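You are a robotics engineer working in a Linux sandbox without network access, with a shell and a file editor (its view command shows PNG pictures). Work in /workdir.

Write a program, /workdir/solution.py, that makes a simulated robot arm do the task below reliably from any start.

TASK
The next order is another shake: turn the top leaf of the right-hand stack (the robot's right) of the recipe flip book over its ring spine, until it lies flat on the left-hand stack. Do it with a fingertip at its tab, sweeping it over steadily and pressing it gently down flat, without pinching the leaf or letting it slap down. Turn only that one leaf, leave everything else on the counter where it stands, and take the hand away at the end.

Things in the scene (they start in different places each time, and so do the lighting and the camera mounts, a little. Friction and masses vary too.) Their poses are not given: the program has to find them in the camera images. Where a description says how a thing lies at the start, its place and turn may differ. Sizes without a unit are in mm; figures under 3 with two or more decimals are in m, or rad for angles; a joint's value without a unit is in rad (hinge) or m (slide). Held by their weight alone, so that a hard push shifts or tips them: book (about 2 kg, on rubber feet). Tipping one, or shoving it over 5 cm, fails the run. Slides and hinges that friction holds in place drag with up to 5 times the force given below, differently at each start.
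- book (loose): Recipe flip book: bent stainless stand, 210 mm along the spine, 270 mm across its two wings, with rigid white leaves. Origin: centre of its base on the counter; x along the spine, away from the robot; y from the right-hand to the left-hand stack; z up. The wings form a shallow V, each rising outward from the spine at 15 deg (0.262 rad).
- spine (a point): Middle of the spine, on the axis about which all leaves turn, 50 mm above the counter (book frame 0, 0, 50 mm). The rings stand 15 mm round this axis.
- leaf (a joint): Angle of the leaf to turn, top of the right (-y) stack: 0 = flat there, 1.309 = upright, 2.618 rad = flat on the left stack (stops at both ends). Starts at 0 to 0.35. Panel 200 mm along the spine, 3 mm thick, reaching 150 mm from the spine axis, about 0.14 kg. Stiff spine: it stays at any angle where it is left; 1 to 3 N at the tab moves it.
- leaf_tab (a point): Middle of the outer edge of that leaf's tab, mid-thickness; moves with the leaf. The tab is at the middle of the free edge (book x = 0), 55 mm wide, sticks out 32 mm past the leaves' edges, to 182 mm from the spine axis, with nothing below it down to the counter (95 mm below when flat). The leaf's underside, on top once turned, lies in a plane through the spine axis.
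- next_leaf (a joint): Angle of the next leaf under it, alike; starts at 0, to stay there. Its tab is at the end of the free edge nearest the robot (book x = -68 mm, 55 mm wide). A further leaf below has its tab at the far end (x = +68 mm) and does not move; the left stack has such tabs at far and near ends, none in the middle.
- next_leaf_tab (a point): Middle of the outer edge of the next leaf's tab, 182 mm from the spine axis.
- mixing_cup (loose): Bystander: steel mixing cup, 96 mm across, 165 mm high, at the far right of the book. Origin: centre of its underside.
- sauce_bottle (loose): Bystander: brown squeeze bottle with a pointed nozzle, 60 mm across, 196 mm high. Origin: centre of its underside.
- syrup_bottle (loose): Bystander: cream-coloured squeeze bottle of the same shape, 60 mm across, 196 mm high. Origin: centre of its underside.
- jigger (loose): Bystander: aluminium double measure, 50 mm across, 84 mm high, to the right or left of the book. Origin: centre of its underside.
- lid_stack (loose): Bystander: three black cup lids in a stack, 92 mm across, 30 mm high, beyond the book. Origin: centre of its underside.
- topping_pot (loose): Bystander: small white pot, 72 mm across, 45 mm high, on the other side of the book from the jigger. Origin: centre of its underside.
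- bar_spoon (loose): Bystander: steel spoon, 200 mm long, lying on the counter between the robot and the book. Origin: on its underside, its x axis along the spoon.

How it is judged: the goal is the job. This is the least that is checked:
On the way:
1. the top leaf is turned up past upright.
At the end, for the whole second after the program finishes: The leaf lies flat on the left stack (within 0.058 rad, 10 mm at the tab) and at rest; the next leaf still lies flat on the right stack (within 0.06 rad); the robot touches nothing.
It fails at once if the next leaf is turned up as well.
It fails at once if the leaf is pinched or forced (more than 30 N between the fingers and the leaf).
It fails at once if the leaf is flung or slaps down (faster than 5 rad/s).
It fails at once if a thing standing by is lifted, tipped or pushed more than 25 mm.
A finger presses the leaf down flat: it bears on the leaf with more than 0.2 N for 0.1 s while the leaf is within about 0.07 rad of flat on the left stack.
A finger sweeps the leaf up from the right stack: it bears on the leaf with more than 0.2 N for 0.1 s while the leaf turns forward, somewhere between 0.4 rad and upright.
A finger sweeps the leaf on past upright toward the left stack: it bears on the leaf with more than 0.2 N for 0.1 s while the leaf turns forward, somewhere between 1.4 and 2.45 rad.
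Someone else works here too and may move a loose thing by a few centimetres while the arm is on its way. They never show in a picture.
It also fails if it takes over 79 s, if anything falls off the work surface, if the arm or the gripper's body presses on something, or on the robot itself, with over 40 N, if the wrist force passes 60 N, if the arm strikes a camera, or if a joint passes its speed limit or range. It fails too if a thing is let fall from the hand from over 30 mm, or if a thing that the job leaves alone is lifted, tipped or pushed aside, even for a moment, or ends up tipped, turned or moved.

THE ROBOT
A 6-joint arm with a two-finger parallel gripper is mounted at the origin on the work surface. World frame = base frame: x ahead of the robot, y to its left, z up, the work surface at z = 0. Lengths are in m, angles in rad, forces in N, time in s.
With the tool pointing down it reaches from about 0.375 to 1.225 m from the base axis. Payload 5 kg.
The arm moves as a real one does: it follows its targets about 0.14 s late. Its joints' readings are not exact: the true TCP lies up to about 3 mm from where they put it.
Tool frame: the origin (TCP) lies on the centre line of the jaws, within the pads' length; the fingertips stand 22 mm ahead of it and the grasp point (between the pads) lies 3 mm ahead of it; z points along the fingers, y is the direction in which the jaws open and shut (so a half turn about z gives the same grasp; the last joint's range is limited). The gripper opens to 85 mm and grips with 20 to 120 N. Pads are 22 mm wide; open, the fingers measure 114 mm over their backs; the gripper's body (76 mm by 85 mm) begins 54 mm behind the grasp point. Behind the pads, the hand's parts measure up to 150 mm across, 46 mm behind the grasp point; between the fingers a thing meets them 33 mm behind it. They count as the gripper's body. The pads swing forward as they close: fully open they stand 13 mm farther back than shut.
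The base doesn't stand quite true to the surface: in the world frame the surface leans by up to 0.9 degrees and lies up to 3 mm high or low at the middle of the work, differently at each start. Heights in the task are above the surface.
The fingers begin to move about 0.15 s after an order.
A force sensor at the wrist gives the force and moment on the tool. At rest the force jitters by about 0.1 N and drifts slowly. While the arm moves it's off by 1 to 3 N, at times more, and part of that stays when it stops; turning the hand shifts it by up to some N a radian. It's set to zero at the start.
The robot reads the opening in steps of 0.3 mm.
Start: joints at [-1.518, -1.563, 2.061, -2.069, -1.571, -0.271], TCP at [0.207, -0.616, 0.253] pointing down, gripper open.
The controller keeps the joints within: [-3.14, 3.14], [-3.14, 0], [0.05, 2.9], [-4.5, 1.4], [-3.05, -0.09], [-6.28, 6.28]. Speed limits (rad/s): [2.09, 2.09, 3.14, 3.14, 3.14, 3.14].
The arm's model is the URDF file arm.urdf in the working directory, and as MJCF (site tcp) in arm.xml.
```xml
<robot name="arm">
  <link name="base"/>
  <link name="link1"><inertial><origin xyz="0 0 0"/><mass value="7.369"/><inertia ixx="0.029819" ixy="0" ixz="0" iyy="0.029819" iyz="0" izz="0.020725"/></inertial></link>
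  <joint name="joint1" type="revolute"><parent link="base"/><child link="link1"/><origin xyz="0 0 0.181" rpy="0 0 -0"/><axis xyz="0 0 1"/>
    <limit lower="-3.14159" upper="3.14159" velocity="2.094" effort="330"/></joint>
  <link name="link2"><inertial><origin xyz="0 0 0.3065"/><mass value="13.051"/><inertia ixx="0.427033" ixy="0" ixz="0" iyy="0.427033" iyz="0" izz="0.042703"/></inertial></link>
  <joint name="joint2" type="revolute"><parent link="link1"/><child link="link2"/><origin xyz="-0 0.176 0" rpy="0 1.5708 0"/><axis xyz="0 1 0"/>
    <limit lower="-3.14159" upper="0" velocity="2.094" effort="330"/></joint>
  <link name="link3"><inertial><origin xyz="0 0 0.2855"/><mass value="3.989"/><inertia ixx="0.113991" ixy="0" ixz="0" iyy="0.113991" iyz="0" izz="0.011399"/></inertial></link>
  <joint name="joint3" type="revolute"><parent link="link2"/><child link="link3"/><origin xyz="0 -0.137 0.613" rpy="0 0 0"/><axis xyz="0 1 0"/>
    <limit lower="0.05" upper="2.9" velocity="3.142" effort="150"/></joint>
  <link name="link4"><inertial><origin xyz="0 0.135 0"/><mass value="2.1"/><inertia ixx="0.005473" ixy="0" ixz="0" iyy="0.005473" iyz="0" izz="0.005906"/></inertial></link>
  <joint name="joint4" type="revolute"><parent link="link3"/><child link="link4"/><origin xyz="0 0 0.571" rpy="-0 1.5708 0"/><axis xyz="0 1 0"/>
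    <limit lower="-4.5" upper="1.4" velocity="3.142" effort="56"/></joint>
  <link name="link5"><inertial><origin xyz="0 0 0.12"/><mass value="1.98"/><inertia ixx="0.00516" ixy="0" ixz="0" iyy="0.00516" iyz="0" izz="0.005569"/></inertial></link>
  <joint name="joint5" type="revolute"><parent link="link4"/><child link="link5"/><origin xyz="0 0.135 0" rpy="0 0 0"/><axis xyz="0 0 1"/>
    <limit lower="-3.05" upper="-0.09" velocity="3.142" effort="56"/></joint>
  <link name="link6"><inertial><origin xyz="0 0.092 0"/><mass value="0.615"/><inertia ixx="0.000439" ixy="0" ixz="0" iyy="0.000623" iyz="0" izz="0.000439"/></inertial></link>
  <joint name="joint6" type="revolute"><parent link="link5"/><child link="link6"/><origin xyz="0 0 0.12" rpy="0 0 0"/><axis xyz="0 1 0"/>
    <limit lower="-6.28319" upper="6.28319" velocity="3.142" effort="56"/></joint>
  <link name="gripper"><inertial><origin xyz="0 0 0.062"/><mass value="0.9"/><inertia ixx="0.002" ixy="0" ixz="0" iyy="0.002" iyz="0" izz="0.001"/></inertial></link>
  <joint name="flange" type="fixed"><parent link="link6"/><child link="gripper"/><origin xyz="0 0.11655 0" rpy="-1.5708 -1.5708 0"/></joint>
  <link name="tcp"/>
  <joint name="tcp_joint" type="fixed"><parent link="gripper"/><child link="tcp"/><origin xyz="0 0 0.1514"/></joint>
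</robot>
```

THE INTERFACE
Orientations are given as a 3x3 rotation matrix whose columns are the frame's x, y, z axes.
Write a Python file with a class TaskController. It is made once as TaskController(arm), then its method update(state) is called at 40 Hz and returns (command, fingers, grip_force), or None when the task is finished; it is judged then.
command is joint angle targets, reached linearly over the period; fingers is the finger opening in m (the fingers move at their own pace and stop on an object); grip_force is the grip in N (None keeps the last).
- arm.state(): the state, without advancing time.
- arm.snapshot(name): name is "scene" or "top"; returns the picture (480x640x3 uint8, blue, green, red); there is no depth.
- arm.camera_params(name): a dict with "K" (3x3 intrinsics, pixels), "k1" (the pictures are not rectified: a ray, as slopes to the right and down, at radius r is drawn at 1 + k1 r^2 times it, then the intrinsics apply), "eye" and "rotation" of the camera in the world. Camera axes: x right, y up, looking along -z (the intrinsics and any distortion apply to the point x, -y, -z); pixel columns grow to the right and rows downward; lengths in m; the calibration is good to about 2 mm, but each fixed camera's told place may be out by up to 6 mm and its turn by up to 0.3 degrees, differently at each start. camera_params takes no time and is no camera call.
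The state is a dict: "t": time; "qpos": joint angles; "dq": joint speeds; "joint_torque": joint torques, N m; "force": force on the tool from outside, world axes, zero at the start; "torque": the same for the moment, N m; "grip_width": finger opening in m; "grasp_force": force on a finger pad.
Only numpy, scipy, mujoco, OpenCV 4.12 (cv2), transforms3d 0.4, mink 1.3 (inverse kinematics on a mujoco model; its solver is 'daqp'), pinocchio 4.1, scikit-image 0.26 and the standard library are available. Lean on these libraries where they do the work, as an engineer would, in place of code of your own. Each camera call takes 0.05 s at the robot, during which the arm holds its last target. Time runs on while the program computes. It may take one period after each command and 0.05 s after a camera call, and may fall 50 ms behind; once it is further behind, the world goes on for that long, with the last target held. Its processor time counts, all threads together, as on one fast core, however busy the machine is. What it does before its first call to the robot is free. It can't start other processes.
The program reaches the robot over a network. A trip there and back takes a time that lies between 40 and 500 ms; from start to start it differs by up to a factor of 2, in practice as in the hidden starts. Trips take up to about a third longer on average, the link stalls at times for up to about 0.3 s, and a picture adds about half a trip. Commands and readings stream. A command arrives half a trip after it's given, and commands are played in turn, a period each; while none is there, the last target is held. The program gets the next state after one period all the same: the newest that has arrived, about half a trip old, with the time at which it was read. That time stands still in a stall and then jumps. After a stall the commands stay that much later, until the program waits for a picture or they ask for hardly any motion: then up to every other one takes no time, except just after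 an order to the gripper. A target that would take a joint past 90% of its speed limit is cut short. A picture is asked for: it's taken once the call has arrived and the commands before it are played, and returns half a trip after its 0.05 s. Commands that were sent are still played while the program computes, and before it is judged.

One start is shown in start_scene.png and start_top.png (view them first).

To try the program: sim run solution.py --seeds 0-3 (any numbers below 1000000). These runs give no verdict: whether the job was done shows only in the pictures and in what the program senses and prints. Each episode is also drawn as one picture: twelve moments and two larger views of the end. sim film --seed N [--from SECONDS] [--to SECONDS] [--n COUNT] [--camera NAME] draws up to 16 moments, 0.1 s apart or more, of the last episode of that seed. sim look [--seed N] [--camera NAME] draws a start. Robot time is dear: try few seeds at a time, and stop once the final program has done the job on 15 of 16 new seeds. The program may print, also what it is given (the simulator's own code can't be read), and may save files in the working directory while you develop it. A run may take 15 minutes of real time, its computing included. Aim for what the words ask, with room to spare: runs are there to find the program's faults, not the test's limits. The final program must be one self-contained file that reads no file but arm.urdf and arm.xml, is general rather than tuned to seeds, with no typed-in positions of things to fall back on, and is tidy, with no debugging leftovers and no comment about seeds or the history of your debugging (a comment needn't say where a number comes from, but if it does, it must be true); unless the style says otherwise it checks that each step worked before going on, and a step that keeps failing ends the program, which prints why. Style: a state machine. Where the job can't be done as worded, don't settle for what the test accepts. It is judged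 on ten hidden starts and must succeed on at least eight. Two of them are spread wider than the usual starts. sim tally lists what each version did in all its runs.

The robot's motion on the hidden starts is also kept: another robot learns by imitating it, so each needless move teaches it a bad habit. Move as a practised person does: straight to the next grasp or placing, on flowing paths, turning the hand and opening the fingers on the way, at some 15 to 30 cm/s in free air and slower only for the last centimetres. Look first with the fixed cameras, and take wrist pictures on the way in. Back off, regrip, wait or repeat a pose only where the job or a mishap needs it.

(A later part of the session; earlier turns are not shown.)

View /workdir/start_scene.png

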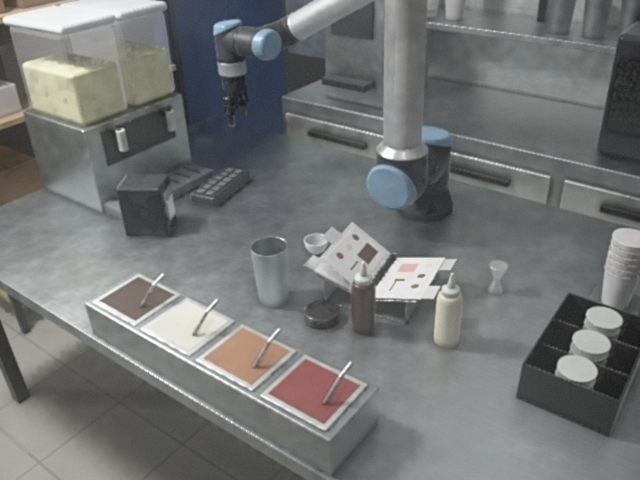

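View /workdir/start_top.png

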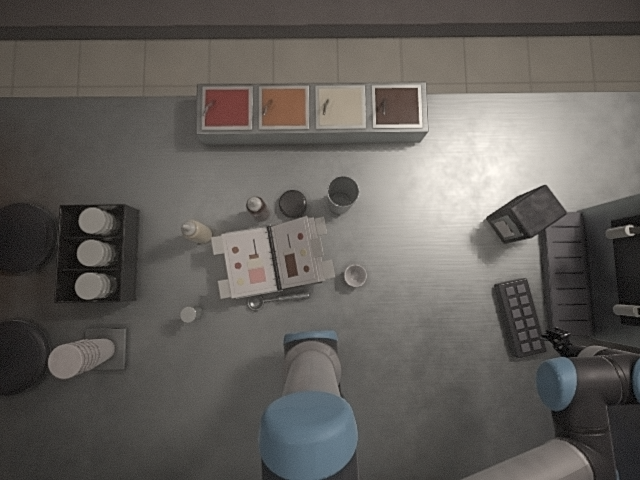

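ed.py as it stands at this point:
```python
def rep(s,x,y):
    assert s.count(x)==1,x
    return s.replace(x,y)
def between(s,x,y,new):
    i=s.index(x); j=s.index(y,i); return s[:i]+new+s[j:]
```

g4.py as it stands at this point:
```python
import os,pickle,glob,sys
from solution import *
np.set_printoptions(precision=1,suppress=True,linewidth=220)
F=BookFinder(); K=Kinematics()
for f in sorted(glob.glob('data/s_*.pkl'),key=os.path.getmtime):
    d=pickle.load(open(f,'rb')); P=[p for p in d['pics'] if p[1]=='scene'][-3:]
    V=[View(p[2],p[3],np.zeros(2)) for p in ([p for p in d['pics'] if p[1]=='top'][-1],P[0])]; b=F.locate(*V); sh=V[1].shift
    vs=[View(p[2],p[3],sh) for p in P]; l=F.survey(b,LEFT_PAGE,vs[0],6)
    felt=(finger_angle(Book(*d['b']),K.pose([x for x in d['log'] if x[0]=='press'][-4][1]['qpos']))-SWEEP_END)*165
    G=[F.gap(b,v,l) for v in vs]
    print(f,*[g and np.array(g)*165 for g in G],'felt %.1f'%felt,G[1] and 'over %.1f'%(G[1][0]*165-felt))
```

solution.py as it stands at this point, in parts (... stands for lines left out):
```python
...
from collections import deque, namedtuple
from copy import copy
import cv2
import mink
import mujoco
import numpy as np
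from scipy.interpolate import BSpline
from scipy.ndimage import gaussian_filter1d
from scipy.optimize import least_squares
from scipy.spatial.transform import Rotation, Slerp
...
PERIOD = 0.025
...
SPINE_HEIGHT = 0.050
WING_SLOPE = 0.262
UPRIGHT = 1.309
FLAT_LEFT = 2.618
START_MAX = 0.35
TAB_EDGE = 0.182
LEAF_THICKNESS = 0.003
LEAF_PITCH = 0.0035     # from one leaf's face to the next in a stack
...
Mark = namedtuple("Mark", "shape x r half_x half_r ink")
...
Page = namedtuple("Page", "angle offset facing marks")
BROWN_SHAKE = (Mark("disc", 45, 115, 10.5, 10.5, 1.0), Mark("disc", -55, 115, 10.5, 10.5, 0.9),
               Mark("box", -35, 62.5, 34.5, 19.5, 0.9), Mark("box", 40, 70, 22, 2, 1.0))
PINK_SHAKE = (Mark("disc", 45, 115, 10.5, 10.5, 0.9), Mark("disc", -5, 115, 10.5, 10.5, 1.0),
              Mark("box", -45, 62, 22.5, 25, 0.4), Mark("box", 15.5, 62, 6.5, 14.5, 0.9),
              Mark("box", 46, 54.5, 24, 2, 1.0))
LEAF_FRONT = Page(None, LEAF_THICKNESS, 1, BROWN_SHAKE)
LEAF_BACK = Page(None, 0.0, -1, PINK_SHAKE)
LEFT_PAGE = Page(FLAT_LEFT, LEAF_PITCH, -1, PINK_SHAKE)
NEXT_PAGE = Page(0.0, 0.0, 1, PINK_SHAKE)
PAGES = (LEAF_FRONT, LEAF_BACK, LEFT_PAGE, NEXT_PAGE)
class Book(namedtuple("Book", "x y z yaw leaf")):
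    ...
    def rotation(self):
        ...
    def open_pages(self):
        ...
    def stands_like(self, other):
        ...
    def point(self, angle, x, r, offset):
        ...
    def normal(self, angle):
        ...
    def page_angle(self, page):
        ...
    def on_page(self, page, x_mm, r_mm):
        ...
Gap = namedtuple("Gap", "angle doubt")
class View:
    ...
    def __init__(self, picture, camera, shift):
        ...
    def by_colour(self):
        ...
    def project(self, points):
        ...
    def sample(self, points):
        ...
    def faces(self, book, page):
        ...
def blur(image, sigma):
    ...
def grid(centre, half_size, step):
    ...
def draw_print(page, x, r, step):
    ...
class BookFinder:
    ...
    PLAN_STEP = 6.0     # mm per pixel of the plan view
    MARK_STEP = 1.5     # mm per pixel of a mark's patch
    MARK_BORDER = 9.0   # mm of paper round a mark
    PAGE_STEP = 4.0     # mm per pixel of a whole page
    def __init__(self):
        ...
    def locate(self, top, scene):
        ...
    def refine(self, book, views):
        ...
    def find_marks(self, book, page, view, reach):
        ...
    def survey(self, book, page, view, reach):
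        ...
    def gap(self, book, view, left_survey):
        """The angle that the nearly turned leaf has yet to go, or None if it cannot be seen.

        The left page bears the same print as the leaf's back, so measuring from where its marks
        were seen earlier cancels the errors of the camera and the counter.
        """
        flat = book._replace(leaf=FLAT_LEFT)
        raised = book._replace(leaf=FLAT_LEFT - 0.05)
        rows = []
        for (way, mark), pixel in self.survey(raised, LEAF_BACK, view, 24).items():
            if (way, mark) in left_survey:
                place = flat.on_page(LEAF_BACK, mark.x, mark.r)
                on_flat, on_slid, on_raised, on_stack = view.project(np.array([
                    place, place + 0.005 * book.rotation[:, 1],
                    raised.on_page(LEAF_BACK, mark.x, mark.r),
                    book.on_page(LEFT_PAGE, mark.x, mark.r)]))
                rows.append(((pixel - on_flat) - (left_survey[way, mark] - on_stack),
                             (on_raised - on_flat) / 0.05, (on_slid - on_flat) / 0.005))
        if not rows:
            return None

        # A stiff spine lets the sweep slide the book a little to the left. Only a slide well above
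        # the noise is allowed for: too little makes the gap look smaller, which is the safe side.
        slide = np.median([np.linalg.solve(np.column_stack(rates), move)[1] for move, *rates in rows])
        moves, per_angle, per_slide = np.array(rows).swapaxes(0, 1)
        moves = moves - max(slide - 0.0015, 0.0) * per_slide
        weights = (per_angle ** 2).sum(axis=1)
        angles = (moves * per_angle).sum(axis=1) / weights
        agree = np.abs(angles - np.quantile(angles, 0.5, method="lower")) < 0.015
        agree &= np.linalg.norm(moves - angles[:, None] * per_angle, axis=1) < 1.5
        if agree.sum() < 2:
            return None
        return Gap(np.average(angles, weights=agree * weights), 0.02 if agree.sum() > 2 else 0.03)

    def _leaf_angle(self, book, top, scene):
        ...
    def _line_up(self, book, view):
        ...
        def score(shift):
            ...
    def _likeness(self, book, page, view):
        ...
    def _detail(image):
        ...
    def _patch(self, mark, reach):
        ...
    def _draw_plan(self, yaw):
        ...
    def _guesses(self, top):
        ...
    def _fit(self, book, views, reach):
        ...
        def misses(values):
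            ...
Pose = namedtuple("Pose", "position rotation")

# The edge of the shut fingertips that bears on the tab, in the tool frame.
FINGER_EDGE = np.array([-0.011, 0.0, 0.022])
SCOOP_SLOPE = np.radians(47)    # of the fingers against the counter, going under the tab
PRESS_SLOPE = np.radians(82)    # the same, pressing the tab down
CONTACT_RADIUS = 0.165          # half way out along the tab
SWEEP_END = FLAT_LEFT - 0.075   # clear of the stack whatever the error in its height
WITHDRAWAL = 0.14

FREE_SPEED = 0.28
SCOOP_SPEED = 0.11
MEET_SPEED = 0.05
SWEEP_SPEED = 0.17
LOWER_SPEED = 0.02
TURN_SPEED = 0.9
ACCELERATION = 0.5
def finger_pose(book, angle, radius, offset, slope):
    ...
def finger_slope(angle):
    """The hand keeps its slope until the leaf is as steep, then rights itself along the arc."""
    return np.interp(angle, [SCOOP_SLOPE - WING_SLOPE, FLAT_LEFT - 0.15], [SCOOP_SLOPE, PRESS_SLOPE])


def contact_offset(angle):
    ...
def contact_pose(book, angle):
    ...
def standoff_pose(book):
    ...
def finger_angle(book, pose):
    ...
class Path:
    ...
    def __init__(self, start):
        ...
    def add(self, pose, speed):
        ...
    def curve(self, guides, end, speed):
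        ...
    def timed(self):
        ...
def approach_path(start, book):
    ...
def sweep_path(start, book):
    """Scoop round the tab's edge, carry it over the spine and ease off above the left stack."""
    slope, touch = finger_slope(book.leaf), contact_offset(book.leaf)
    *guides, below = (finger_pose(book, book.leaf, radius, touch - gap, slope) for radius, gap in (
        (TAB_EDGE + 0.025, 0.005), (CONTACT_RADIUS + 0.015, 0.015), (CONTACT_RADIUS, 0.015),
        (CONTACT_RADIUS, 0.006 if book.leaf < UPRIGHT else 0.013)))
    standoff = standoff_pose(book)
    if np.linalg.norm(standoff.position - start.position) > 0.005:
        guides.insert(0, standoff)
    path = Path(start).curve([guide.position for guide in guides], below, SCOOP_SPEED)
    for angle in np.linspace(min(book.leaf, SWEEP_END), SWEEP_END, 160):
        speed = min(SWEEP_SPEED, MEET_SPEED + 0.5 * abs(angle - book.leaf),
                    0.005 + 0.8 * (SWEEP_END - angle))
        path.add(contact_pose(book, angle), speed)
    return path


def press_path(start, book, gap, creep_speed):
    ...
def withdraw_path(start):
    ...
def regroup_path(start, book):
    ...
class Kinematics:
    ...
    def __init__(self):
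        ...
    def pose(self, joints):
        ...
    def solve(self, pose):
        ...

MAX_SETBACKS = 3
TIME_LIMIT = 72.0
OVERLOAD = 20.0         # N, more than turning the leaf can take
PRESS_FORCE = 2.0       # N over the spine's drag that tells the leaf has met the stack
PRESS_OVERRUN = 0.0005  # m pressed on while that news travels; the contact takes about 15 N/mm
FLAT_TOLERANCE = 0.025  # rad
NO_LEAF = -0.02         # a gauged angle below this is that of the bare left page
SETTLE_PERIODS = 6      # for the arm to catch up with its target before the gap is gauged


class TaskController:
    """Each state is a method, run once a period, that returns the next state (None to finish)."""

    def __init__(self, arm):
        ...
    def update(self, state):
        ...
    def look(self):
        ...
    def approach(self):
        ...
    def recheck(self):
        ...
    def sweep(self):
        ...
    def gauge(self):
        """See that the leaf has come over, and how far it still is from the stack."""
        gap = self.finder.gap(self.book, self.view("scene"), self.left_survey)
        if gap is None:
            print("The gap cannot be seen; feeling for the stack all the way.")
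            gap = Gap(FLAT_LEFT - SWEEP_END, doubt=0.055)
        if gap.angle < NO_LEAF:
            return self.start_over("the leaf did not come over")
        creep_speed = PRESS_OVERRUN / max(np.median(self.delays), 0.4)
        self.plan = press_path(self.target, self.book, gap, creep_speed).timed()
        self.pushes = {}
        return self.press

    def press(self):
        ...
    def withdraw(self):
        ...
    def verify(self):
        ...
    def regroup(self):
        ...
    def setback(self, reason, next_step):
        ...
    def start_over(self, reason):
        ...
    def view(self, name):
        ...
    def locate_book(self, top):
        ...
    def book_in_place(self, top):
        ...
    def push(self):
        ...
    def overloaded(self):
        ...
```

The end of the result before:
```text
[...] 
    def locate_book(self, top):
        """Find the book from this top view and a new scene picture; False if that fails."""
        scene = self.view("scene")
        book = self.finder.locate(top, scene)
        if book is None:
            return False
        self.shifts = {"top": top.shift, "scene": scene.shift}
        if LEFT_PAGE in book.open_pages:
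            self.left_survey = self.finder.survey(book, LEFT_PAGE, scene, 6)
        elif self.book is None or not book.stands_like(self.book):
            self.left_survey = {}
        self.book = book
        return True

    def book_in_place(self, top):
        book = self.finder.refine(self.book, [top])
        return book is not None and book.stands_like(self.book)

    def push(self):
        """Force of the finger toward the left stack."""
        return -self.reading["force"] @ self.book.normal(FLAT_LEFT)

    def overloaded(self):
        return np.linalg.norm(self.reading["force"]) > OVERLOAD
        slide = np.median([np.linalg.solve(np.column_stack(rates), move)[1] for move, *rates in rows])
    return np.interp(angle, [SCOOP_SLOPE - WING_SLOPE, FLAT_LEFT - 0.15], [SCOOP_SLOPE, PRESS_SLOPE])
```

```bash
cd /workdir; python - <<'E'
from ed import *
s=open('solution.py').read()
s=rep(s,'if gap.angle < NO_LEAF:','if gap.angle < 0:')
s=rep(s,'NO_LEAF = -0.02  ','NO_LEAF = -0.028 ')
s=rep(s,'move)[1] for move, *rates in rows])','move)[1]\n                           for move, *rates in rows])')
s=rep(s,'FLAT_LEFT - 0.15], [SCOOP','FLAT_LEFT - 0.15],\n                     [SCOOP')
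s=rep(s,'# clear of the stack whatever the error in its height','# short of the stack by more than the error in its height')
s=rep(s,'guides.insert(0, standoff)','guides = [standoff, standoff, *guides]')
open('solution.py','w').write(s)
E
cat > chk.py <<'E'
import os,pickle,glob,itertools
from solution import *
from scipy.spatial import cKDTree
for leaf in (0,.35):
  o=[]
  for dx,dy in [(0,0)]+[(.045*np.cos(a),.045*np.sin(a)) for a in np.arange(8)*np.pi/4]:
    b0=Book(.5,0,0,0,leaf); b=b0._replace(x=.5+dx,y=dy); P=sweep_path(standoff_pose(b0),b).poses[:135]
    g=lambda a,x0,x1,r0,r1:b.point(a,*np.meshgrid(np.linspace(x0,x1,20),np.linspace(r0,r1,12)),.0015).reshape(-1,3)
    W=np.vstack([g(leaf,-.0275,.0275,.15,.182),g(leaf,-.1,.1,.1,.15),g(0,-.1,.1,.1,.15),g(0,.04,.095,.15,.182),g(0,-.095,-.04,.15,.182)])
    o.append(min(np.linalg.norm(np.maximum(np.abs((W-p.position)@p.rotation-c)-h,0),axis=1).min() for p in P for c,h in(([0,0,.002],[.011,.0145,.02]),([0,0,-.04],[.02,.04,.02]))))
  print(leaf,np.round(np.array(o)*1e3))
T=[];S=[]
for f in sorted(glob.glob('data/s_*.pkl'),key=os.path.getmtime):
    d=pickle.load(open(f,'rb')); b=Book(*d['b'])
    for n,L in(('top',T),('scene',S)):
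        p=[p for p in d['pics'] if p[1]==n]; u,w=View(p[0][2],p[0][3],0).project(b.point(0,.04,0,0)).astype(int)
        e=[np.log(q[2][w-90:w+90,u-145:u+145,1].astype('f4')+20) for q in(p[0],p[-1])]; e=[np.clip(128+300*(blur(x,.7)-blur(x,4)),0,255).astype('u1') for x in e]
        L.append(np.dstack([e[0],e[0],e[1]]))
A=T+S; cv2.imwrite('t.png',np.vstack([np.hstack(A[i:i+6]) for i in range(0,36,6)]))
E
python chk.py
```

View /workdir/t.png

```text
0 [11. 14. 14. 14. 14. 14. 14. 14. 14.]
0.35 [12. 15. 15. 15. 15. 15. 15. 15. 15.]
```

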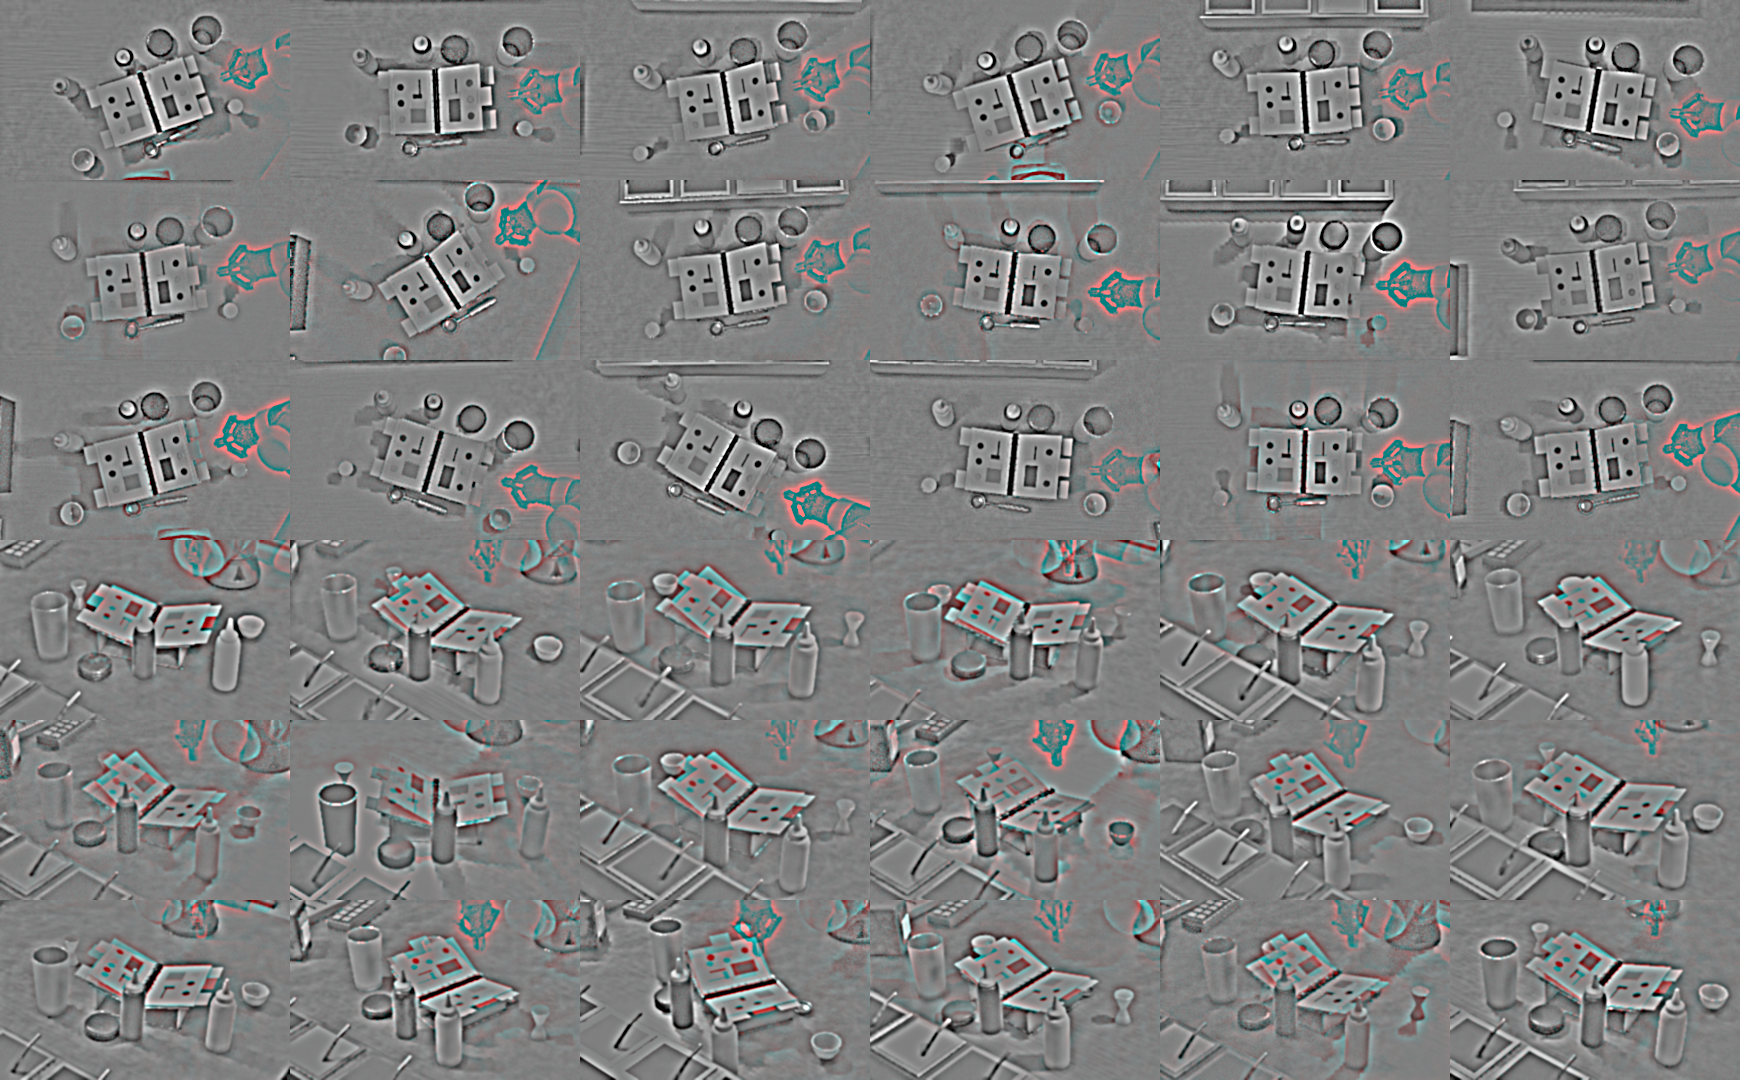

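```bash
cd /workdir; sim run solution.py --seeds 100-107 | grep -v -e drawn -e printed | sed 's/(forces.*limit)//'
```

```text
seed 100: ran (16.9 s, 0.16 s of it while the program computed)
  peaks : {'wrist_N': 12.61, 'joint_speed': 0.21}
    Done: the leaf lies flat on the left stack, the next leaf on the right.
seed 101: ran (16.89 s, 0.14 s of it while the program computed)
  peaks : {'wrist_N': 10.58, 'joint_speed': 0.21}
    Done: the leaf lies flat on the left stack, the next leaf on the right.
seed 102: ran (18.68 s, 0.15 s of it while the program computed)
  peaks : {'wrist_N': 14.86, 'joint_speed': 0.24}
    Done: the leaf lies flat on the left stack, the next leaf on the right.
seed 103: ran (18.22 s, 0.15 s of it while the program computed)
  peaks : {'wrist_N': 7.84, 'joint_speed': 0.22}
    Done: the leaf lies flat on the left stack, the next leaf on the right.
seed 104: ran (16.5 s, 0.18 s of it while the program computed)
  peaks : {'wrist_N': 8.85, 'joint_speed': 0.25}
    Done: the leaf lies flat on the left stack, the next leaf on the right.
seed 105: ran (17.35 s, 0.17 s of it while the program computed)
  peaks : {'wrist_N': 11.31, 'joint_speed': 0.21}
    Done: the leaf lies flat on the left stack, the next leaf on the right.
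seed 106: ran (17.67 s, 0.19 s of it while the program computed)
  peaks : {'wrist_N': 15.41, 'joint_speed': 0.19}
    Done: the leaf lies flat on the left stack, the next leaf on the right.
seed 107: ran (17.47 s, 0.16 s of it while the program computed)
  peaks : {'wrist_N': 14.34, 'joint_speed': 0.2}
    Done: the leaf lies flat on the left stack, the next leaf on the right.
8 run
```

```bash
cd /workdir; sim run solution.py --seeds 108-115 | grep -v -e drawn -e printed | sed 's/(forces.*limit)//'; python - <<'E'
import cv2,glob,numpy as np
o=[]
for s in range(100,116):
    a=cv2.imread(glob.glob(f'pics/film_*_{s}.png')[0])[820:1040,740:1080]; a=cv2.resize(a,None,fx=1.4,fy=1.4,interpolation=cv2.INTER_CUBIC); cv2.putText(a,str(s),(5,20),0,.7,(0,255,255),2); o.append(a)
cv2.imwrite('t.png',np.vstack([np.hstack(o[i:i+4]) for i in range(0,16,4)]))
E
sim tally
```

View /workdir/t.png

```text
seed 108: ran (15.2 s, 0.17 s of it while the program computed)
  peaks : {'wrist_N': 9.47, 'joint_speed': 0.24}
    Done: the leaf lies flat on the left stack, the next leaf on the right.
seed 109: ran (17.05 s, 0.17 s of it while the program computed)
  peaks : {'wrist_N': 8.69, 'joint_speed': 0.24}
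    Done: the leaf lies flat on the left stack, the next leaf on the right.
seed 110: ran (18.08 s, 0.17 s of it while the program computed)
  peaks : {'wrist_N': 8.76, 'joint_speed': 0.2}
    Done: the leaf lies flat on the left stack, the next leaf on the right.
seed 111: ran (15.07 s, 0.17 s of it while the program computed)
  peaks : {'wrist_N': 15.29, 'joint_speed': 0.22}
    Done: the leaf lies flat on the left stack, the next leaf on the right.
seed 112: ran (19.29 s, 0.14 s of it while the program computed)
  peaks : {'wrist_N': 11.62, 'joint_speed': 0.19}
    Done: the leaf lies flat on the left stack, the next leaf on the right.
seed 113: ran (19.89 s, 0.13 s of it while the program computed)
  peaks : {'wrist_N': 9.14, 'joint_speed': 0.22}
    The gap cannot be seen; feeling for the stack all the way.
    Done: the leaf lies flat on the left stack, the next leaf on the right.
seed 114: ran (14.74 s, 0.14 s of it while the program computed)
  peaks : {'wrist_N': 10.33, 'joint_speed': 0.25}
    Done: the leaf lies flat on the left stack, the next leaf on the right.
seed 115: ran (15.78 s, 0.18 s of it while the program computed)
  peaks : {'wrist_N': 17.21, 'joint_speed': 0.2}
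    The leaf is pressed down, but the next leaf is not seen lying flat.
8 run
version 1, cap.py: 12 runs, on seeds 0-11; peak wrist force 0 N, highest fall 0 mm, largest shift of a thing to be left alone 0 mm
version 2, probe.py: 3 runs, on seeds 0-2; peak wrist force 60 N, highest fall 0 mm, largest shift of a thing to be left alone 0 mm
version 3, dev.py: 6 runs, on seeds 0-5; peak wrist force 0 N, highest fall 0 mm, largest shift of a thing to be left alone 0 mm
version 4, dev.py: 4 runs, on seeds 0-3; peak wrist force 13 N, highest fall 0 mm, largest shift of a thing to be left alone 0 mm
version 5, dev.py: 8 runs, on seeds 4-11; peak wrist force 16 N, highest fall 0 mm, largest shift of a thing to be left alone 0 mm
version 6, fault.py: 2 runs, on seeds 4,9; peak wrist force 15 N, highest fall 0 mm, largest shift of a thing to be left alone 0 mm
version 7, dev.py: 8 runs, on seeds 12-19; peak wrist force 14 N, highest fall 0 mm, largest shift of a thing to be left alone 0 mm
version 8, solution.py as it stands: 16 runs, on seeds 100-115; peak wrist force 17 N, highest fall 0 mm, largest shift of a thing to be left alone 0 mm
```

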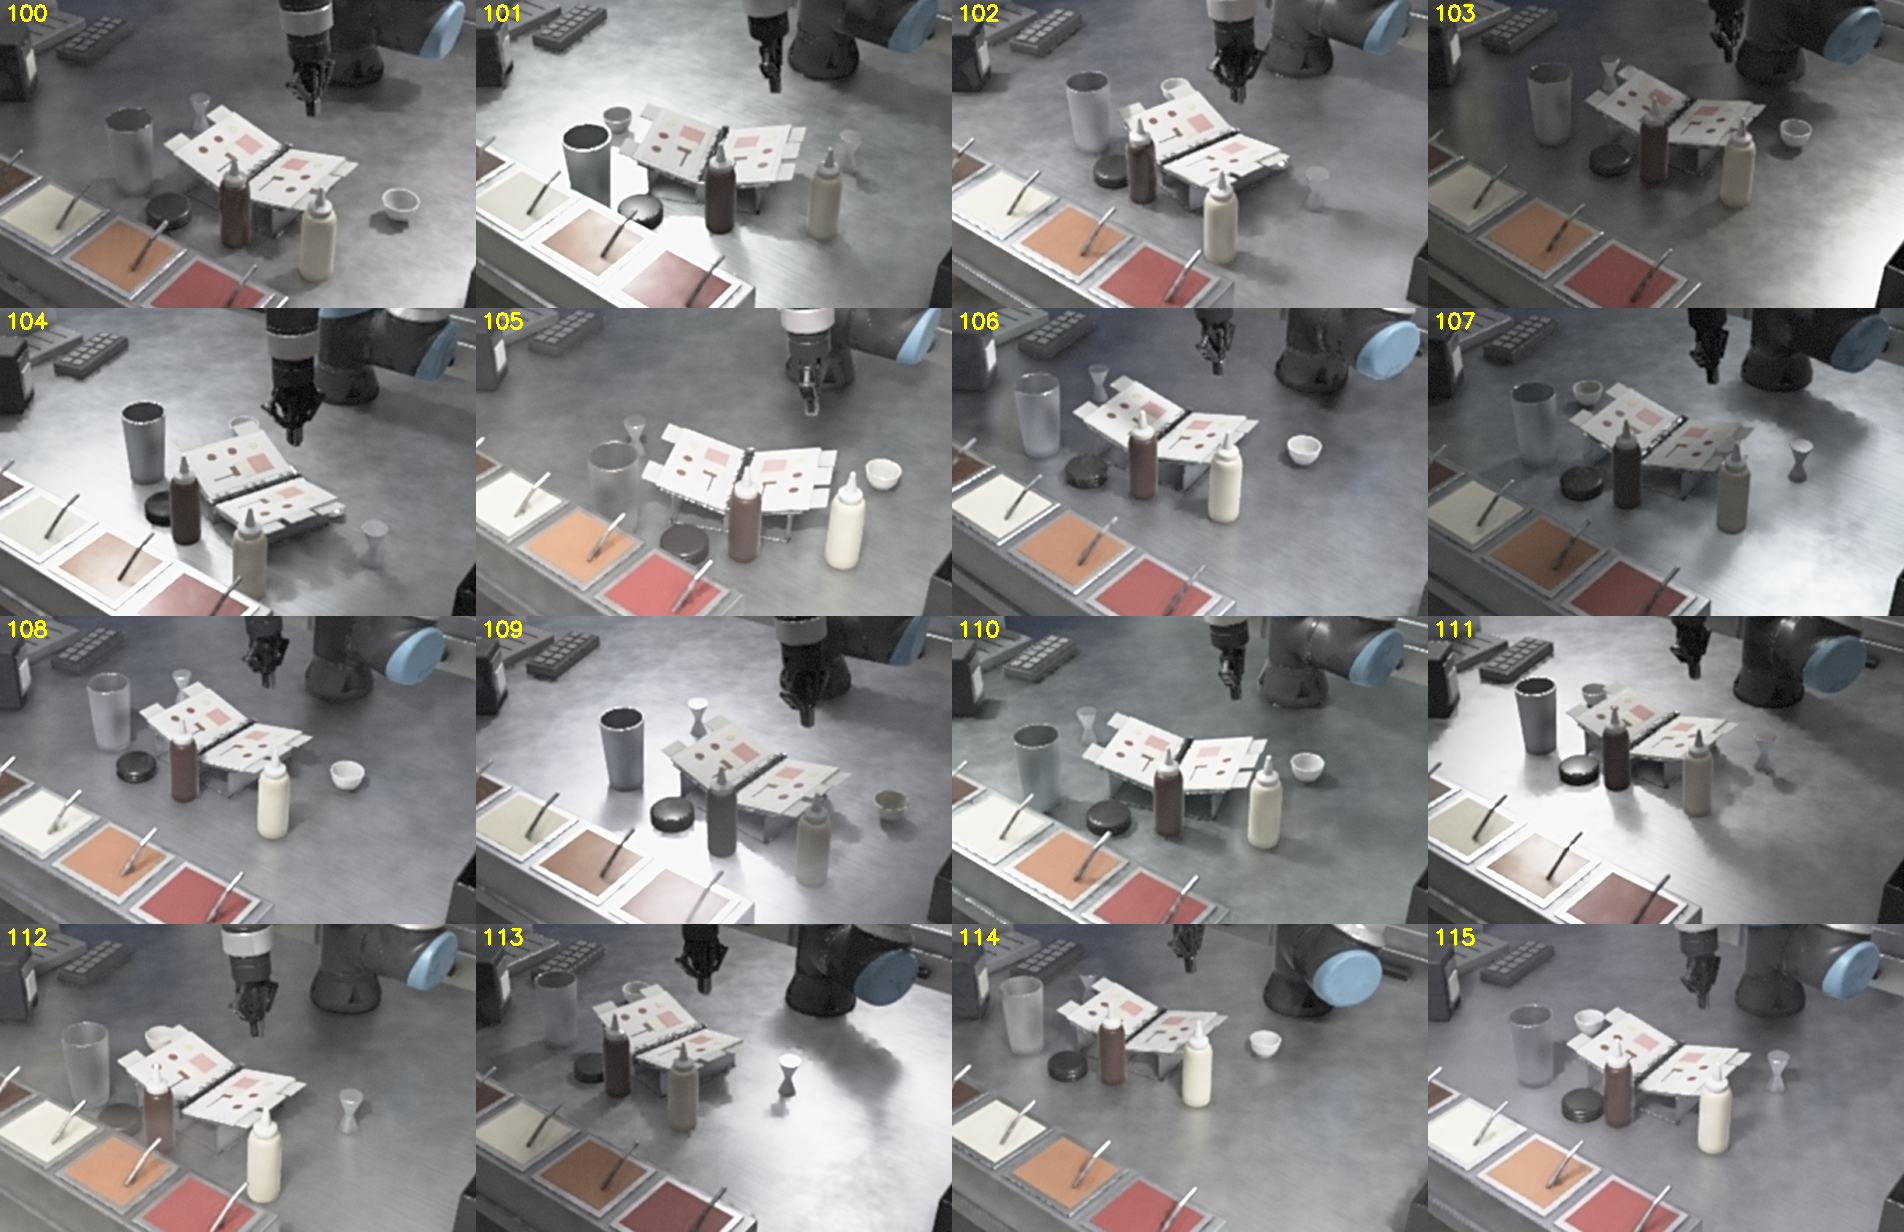

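```bash
cd /workdir; p=$(sim film --seed 115 --from 4.5 --to 15.7 --n 12 --camera scene | grep -o '/workdir.*png'); q=$(sim look --seed 115 --camera top | grep -o '/workdir.*png'); r=$(sim look --seed 115 --camera scene | grep -o '/workdir.*png'); python - $p $q $r <<'E'
import cv2,glob,sys,numpy as np
f,t,s=[cv2.imread(x) for x in sys.argv[1:]]; print(f.shape,t.shape,s.shape)
e=cv2.imread(glob.glob('pics/film_*_115.png')[0])[675:]
et,es=[cv2.resize(x,(640,480),interpolation=cv2.INTER_CUBIC) for x in(e[:,:600],e[:,600:])]
t,s=[cv2.resize(x,(640,480)) for x in(t,s)]
z=lambda a,x,y:cv2.resize(a[y:y+140,x:x+200],None,fx=4,fy=4,interpolation=cv2.INTER_CUBIC)
cv2.imwrite('t.png',np.vstack([np.hstack([z(t,210,170),z(et,210,170)]),np.hstack([z(s,230,205),z(es,230,205)])]))
E
```

View /workdir/t.png

```text
(675, 1200, 3) (480, 640, 3) (480, 640, 3)
```

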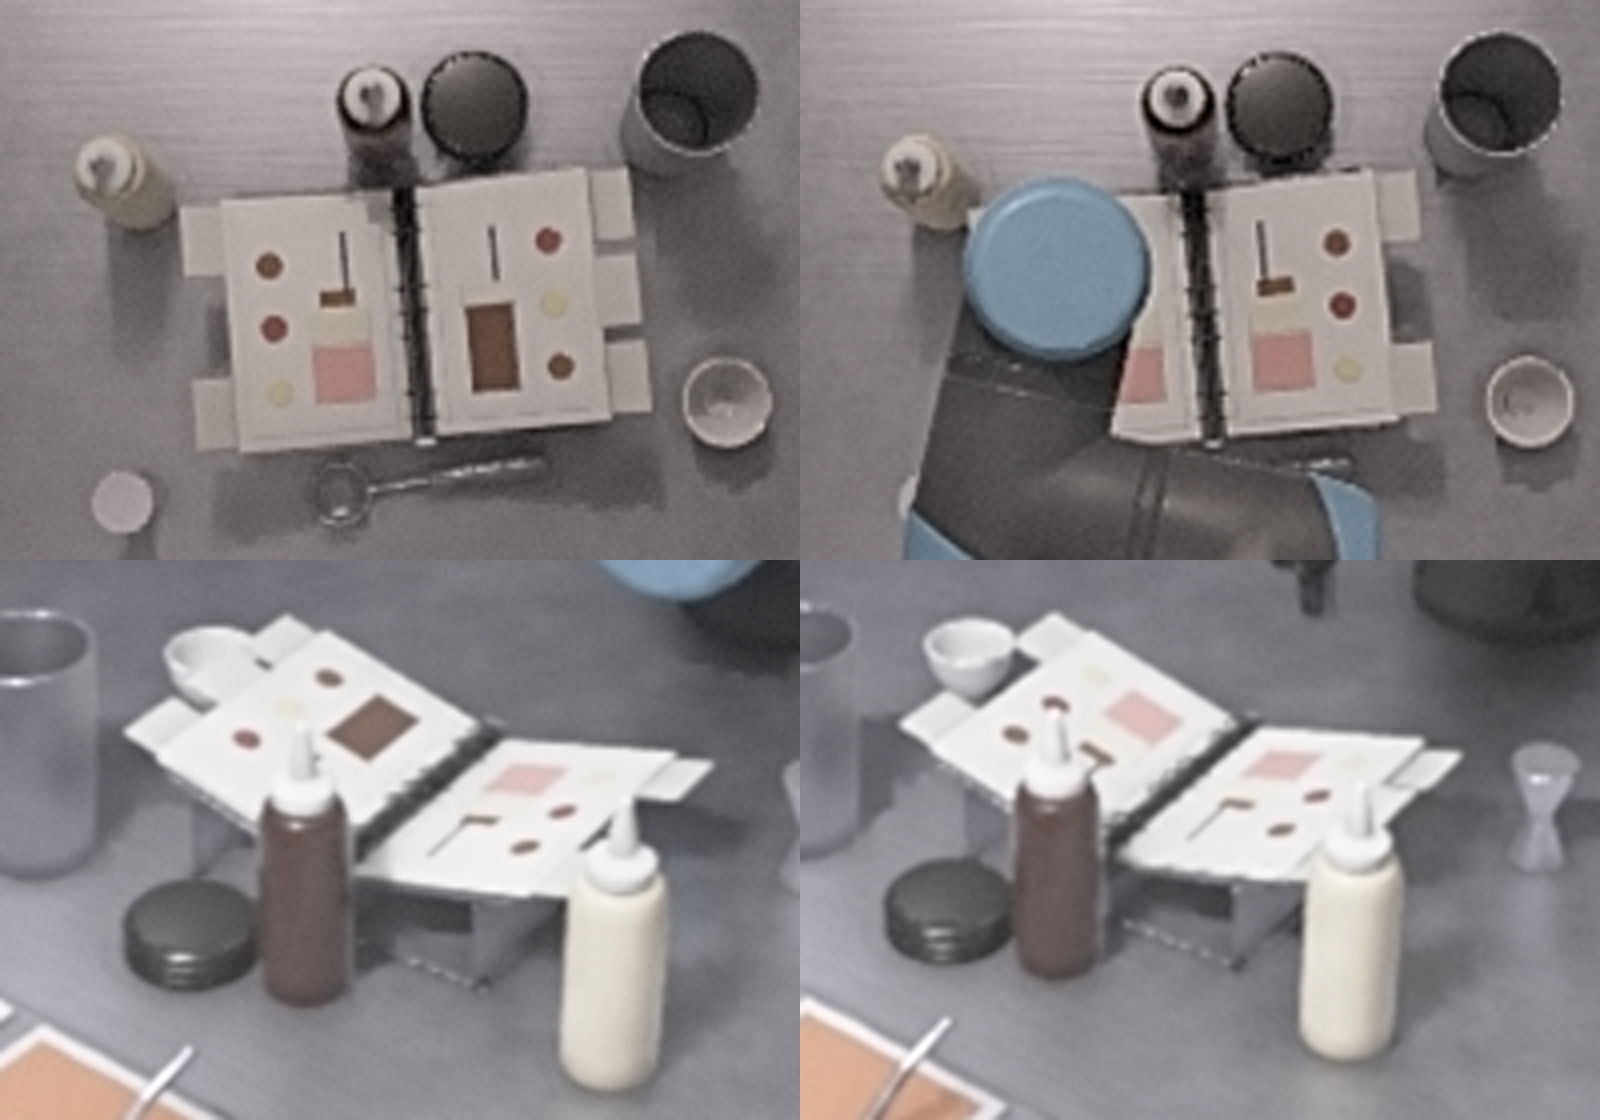

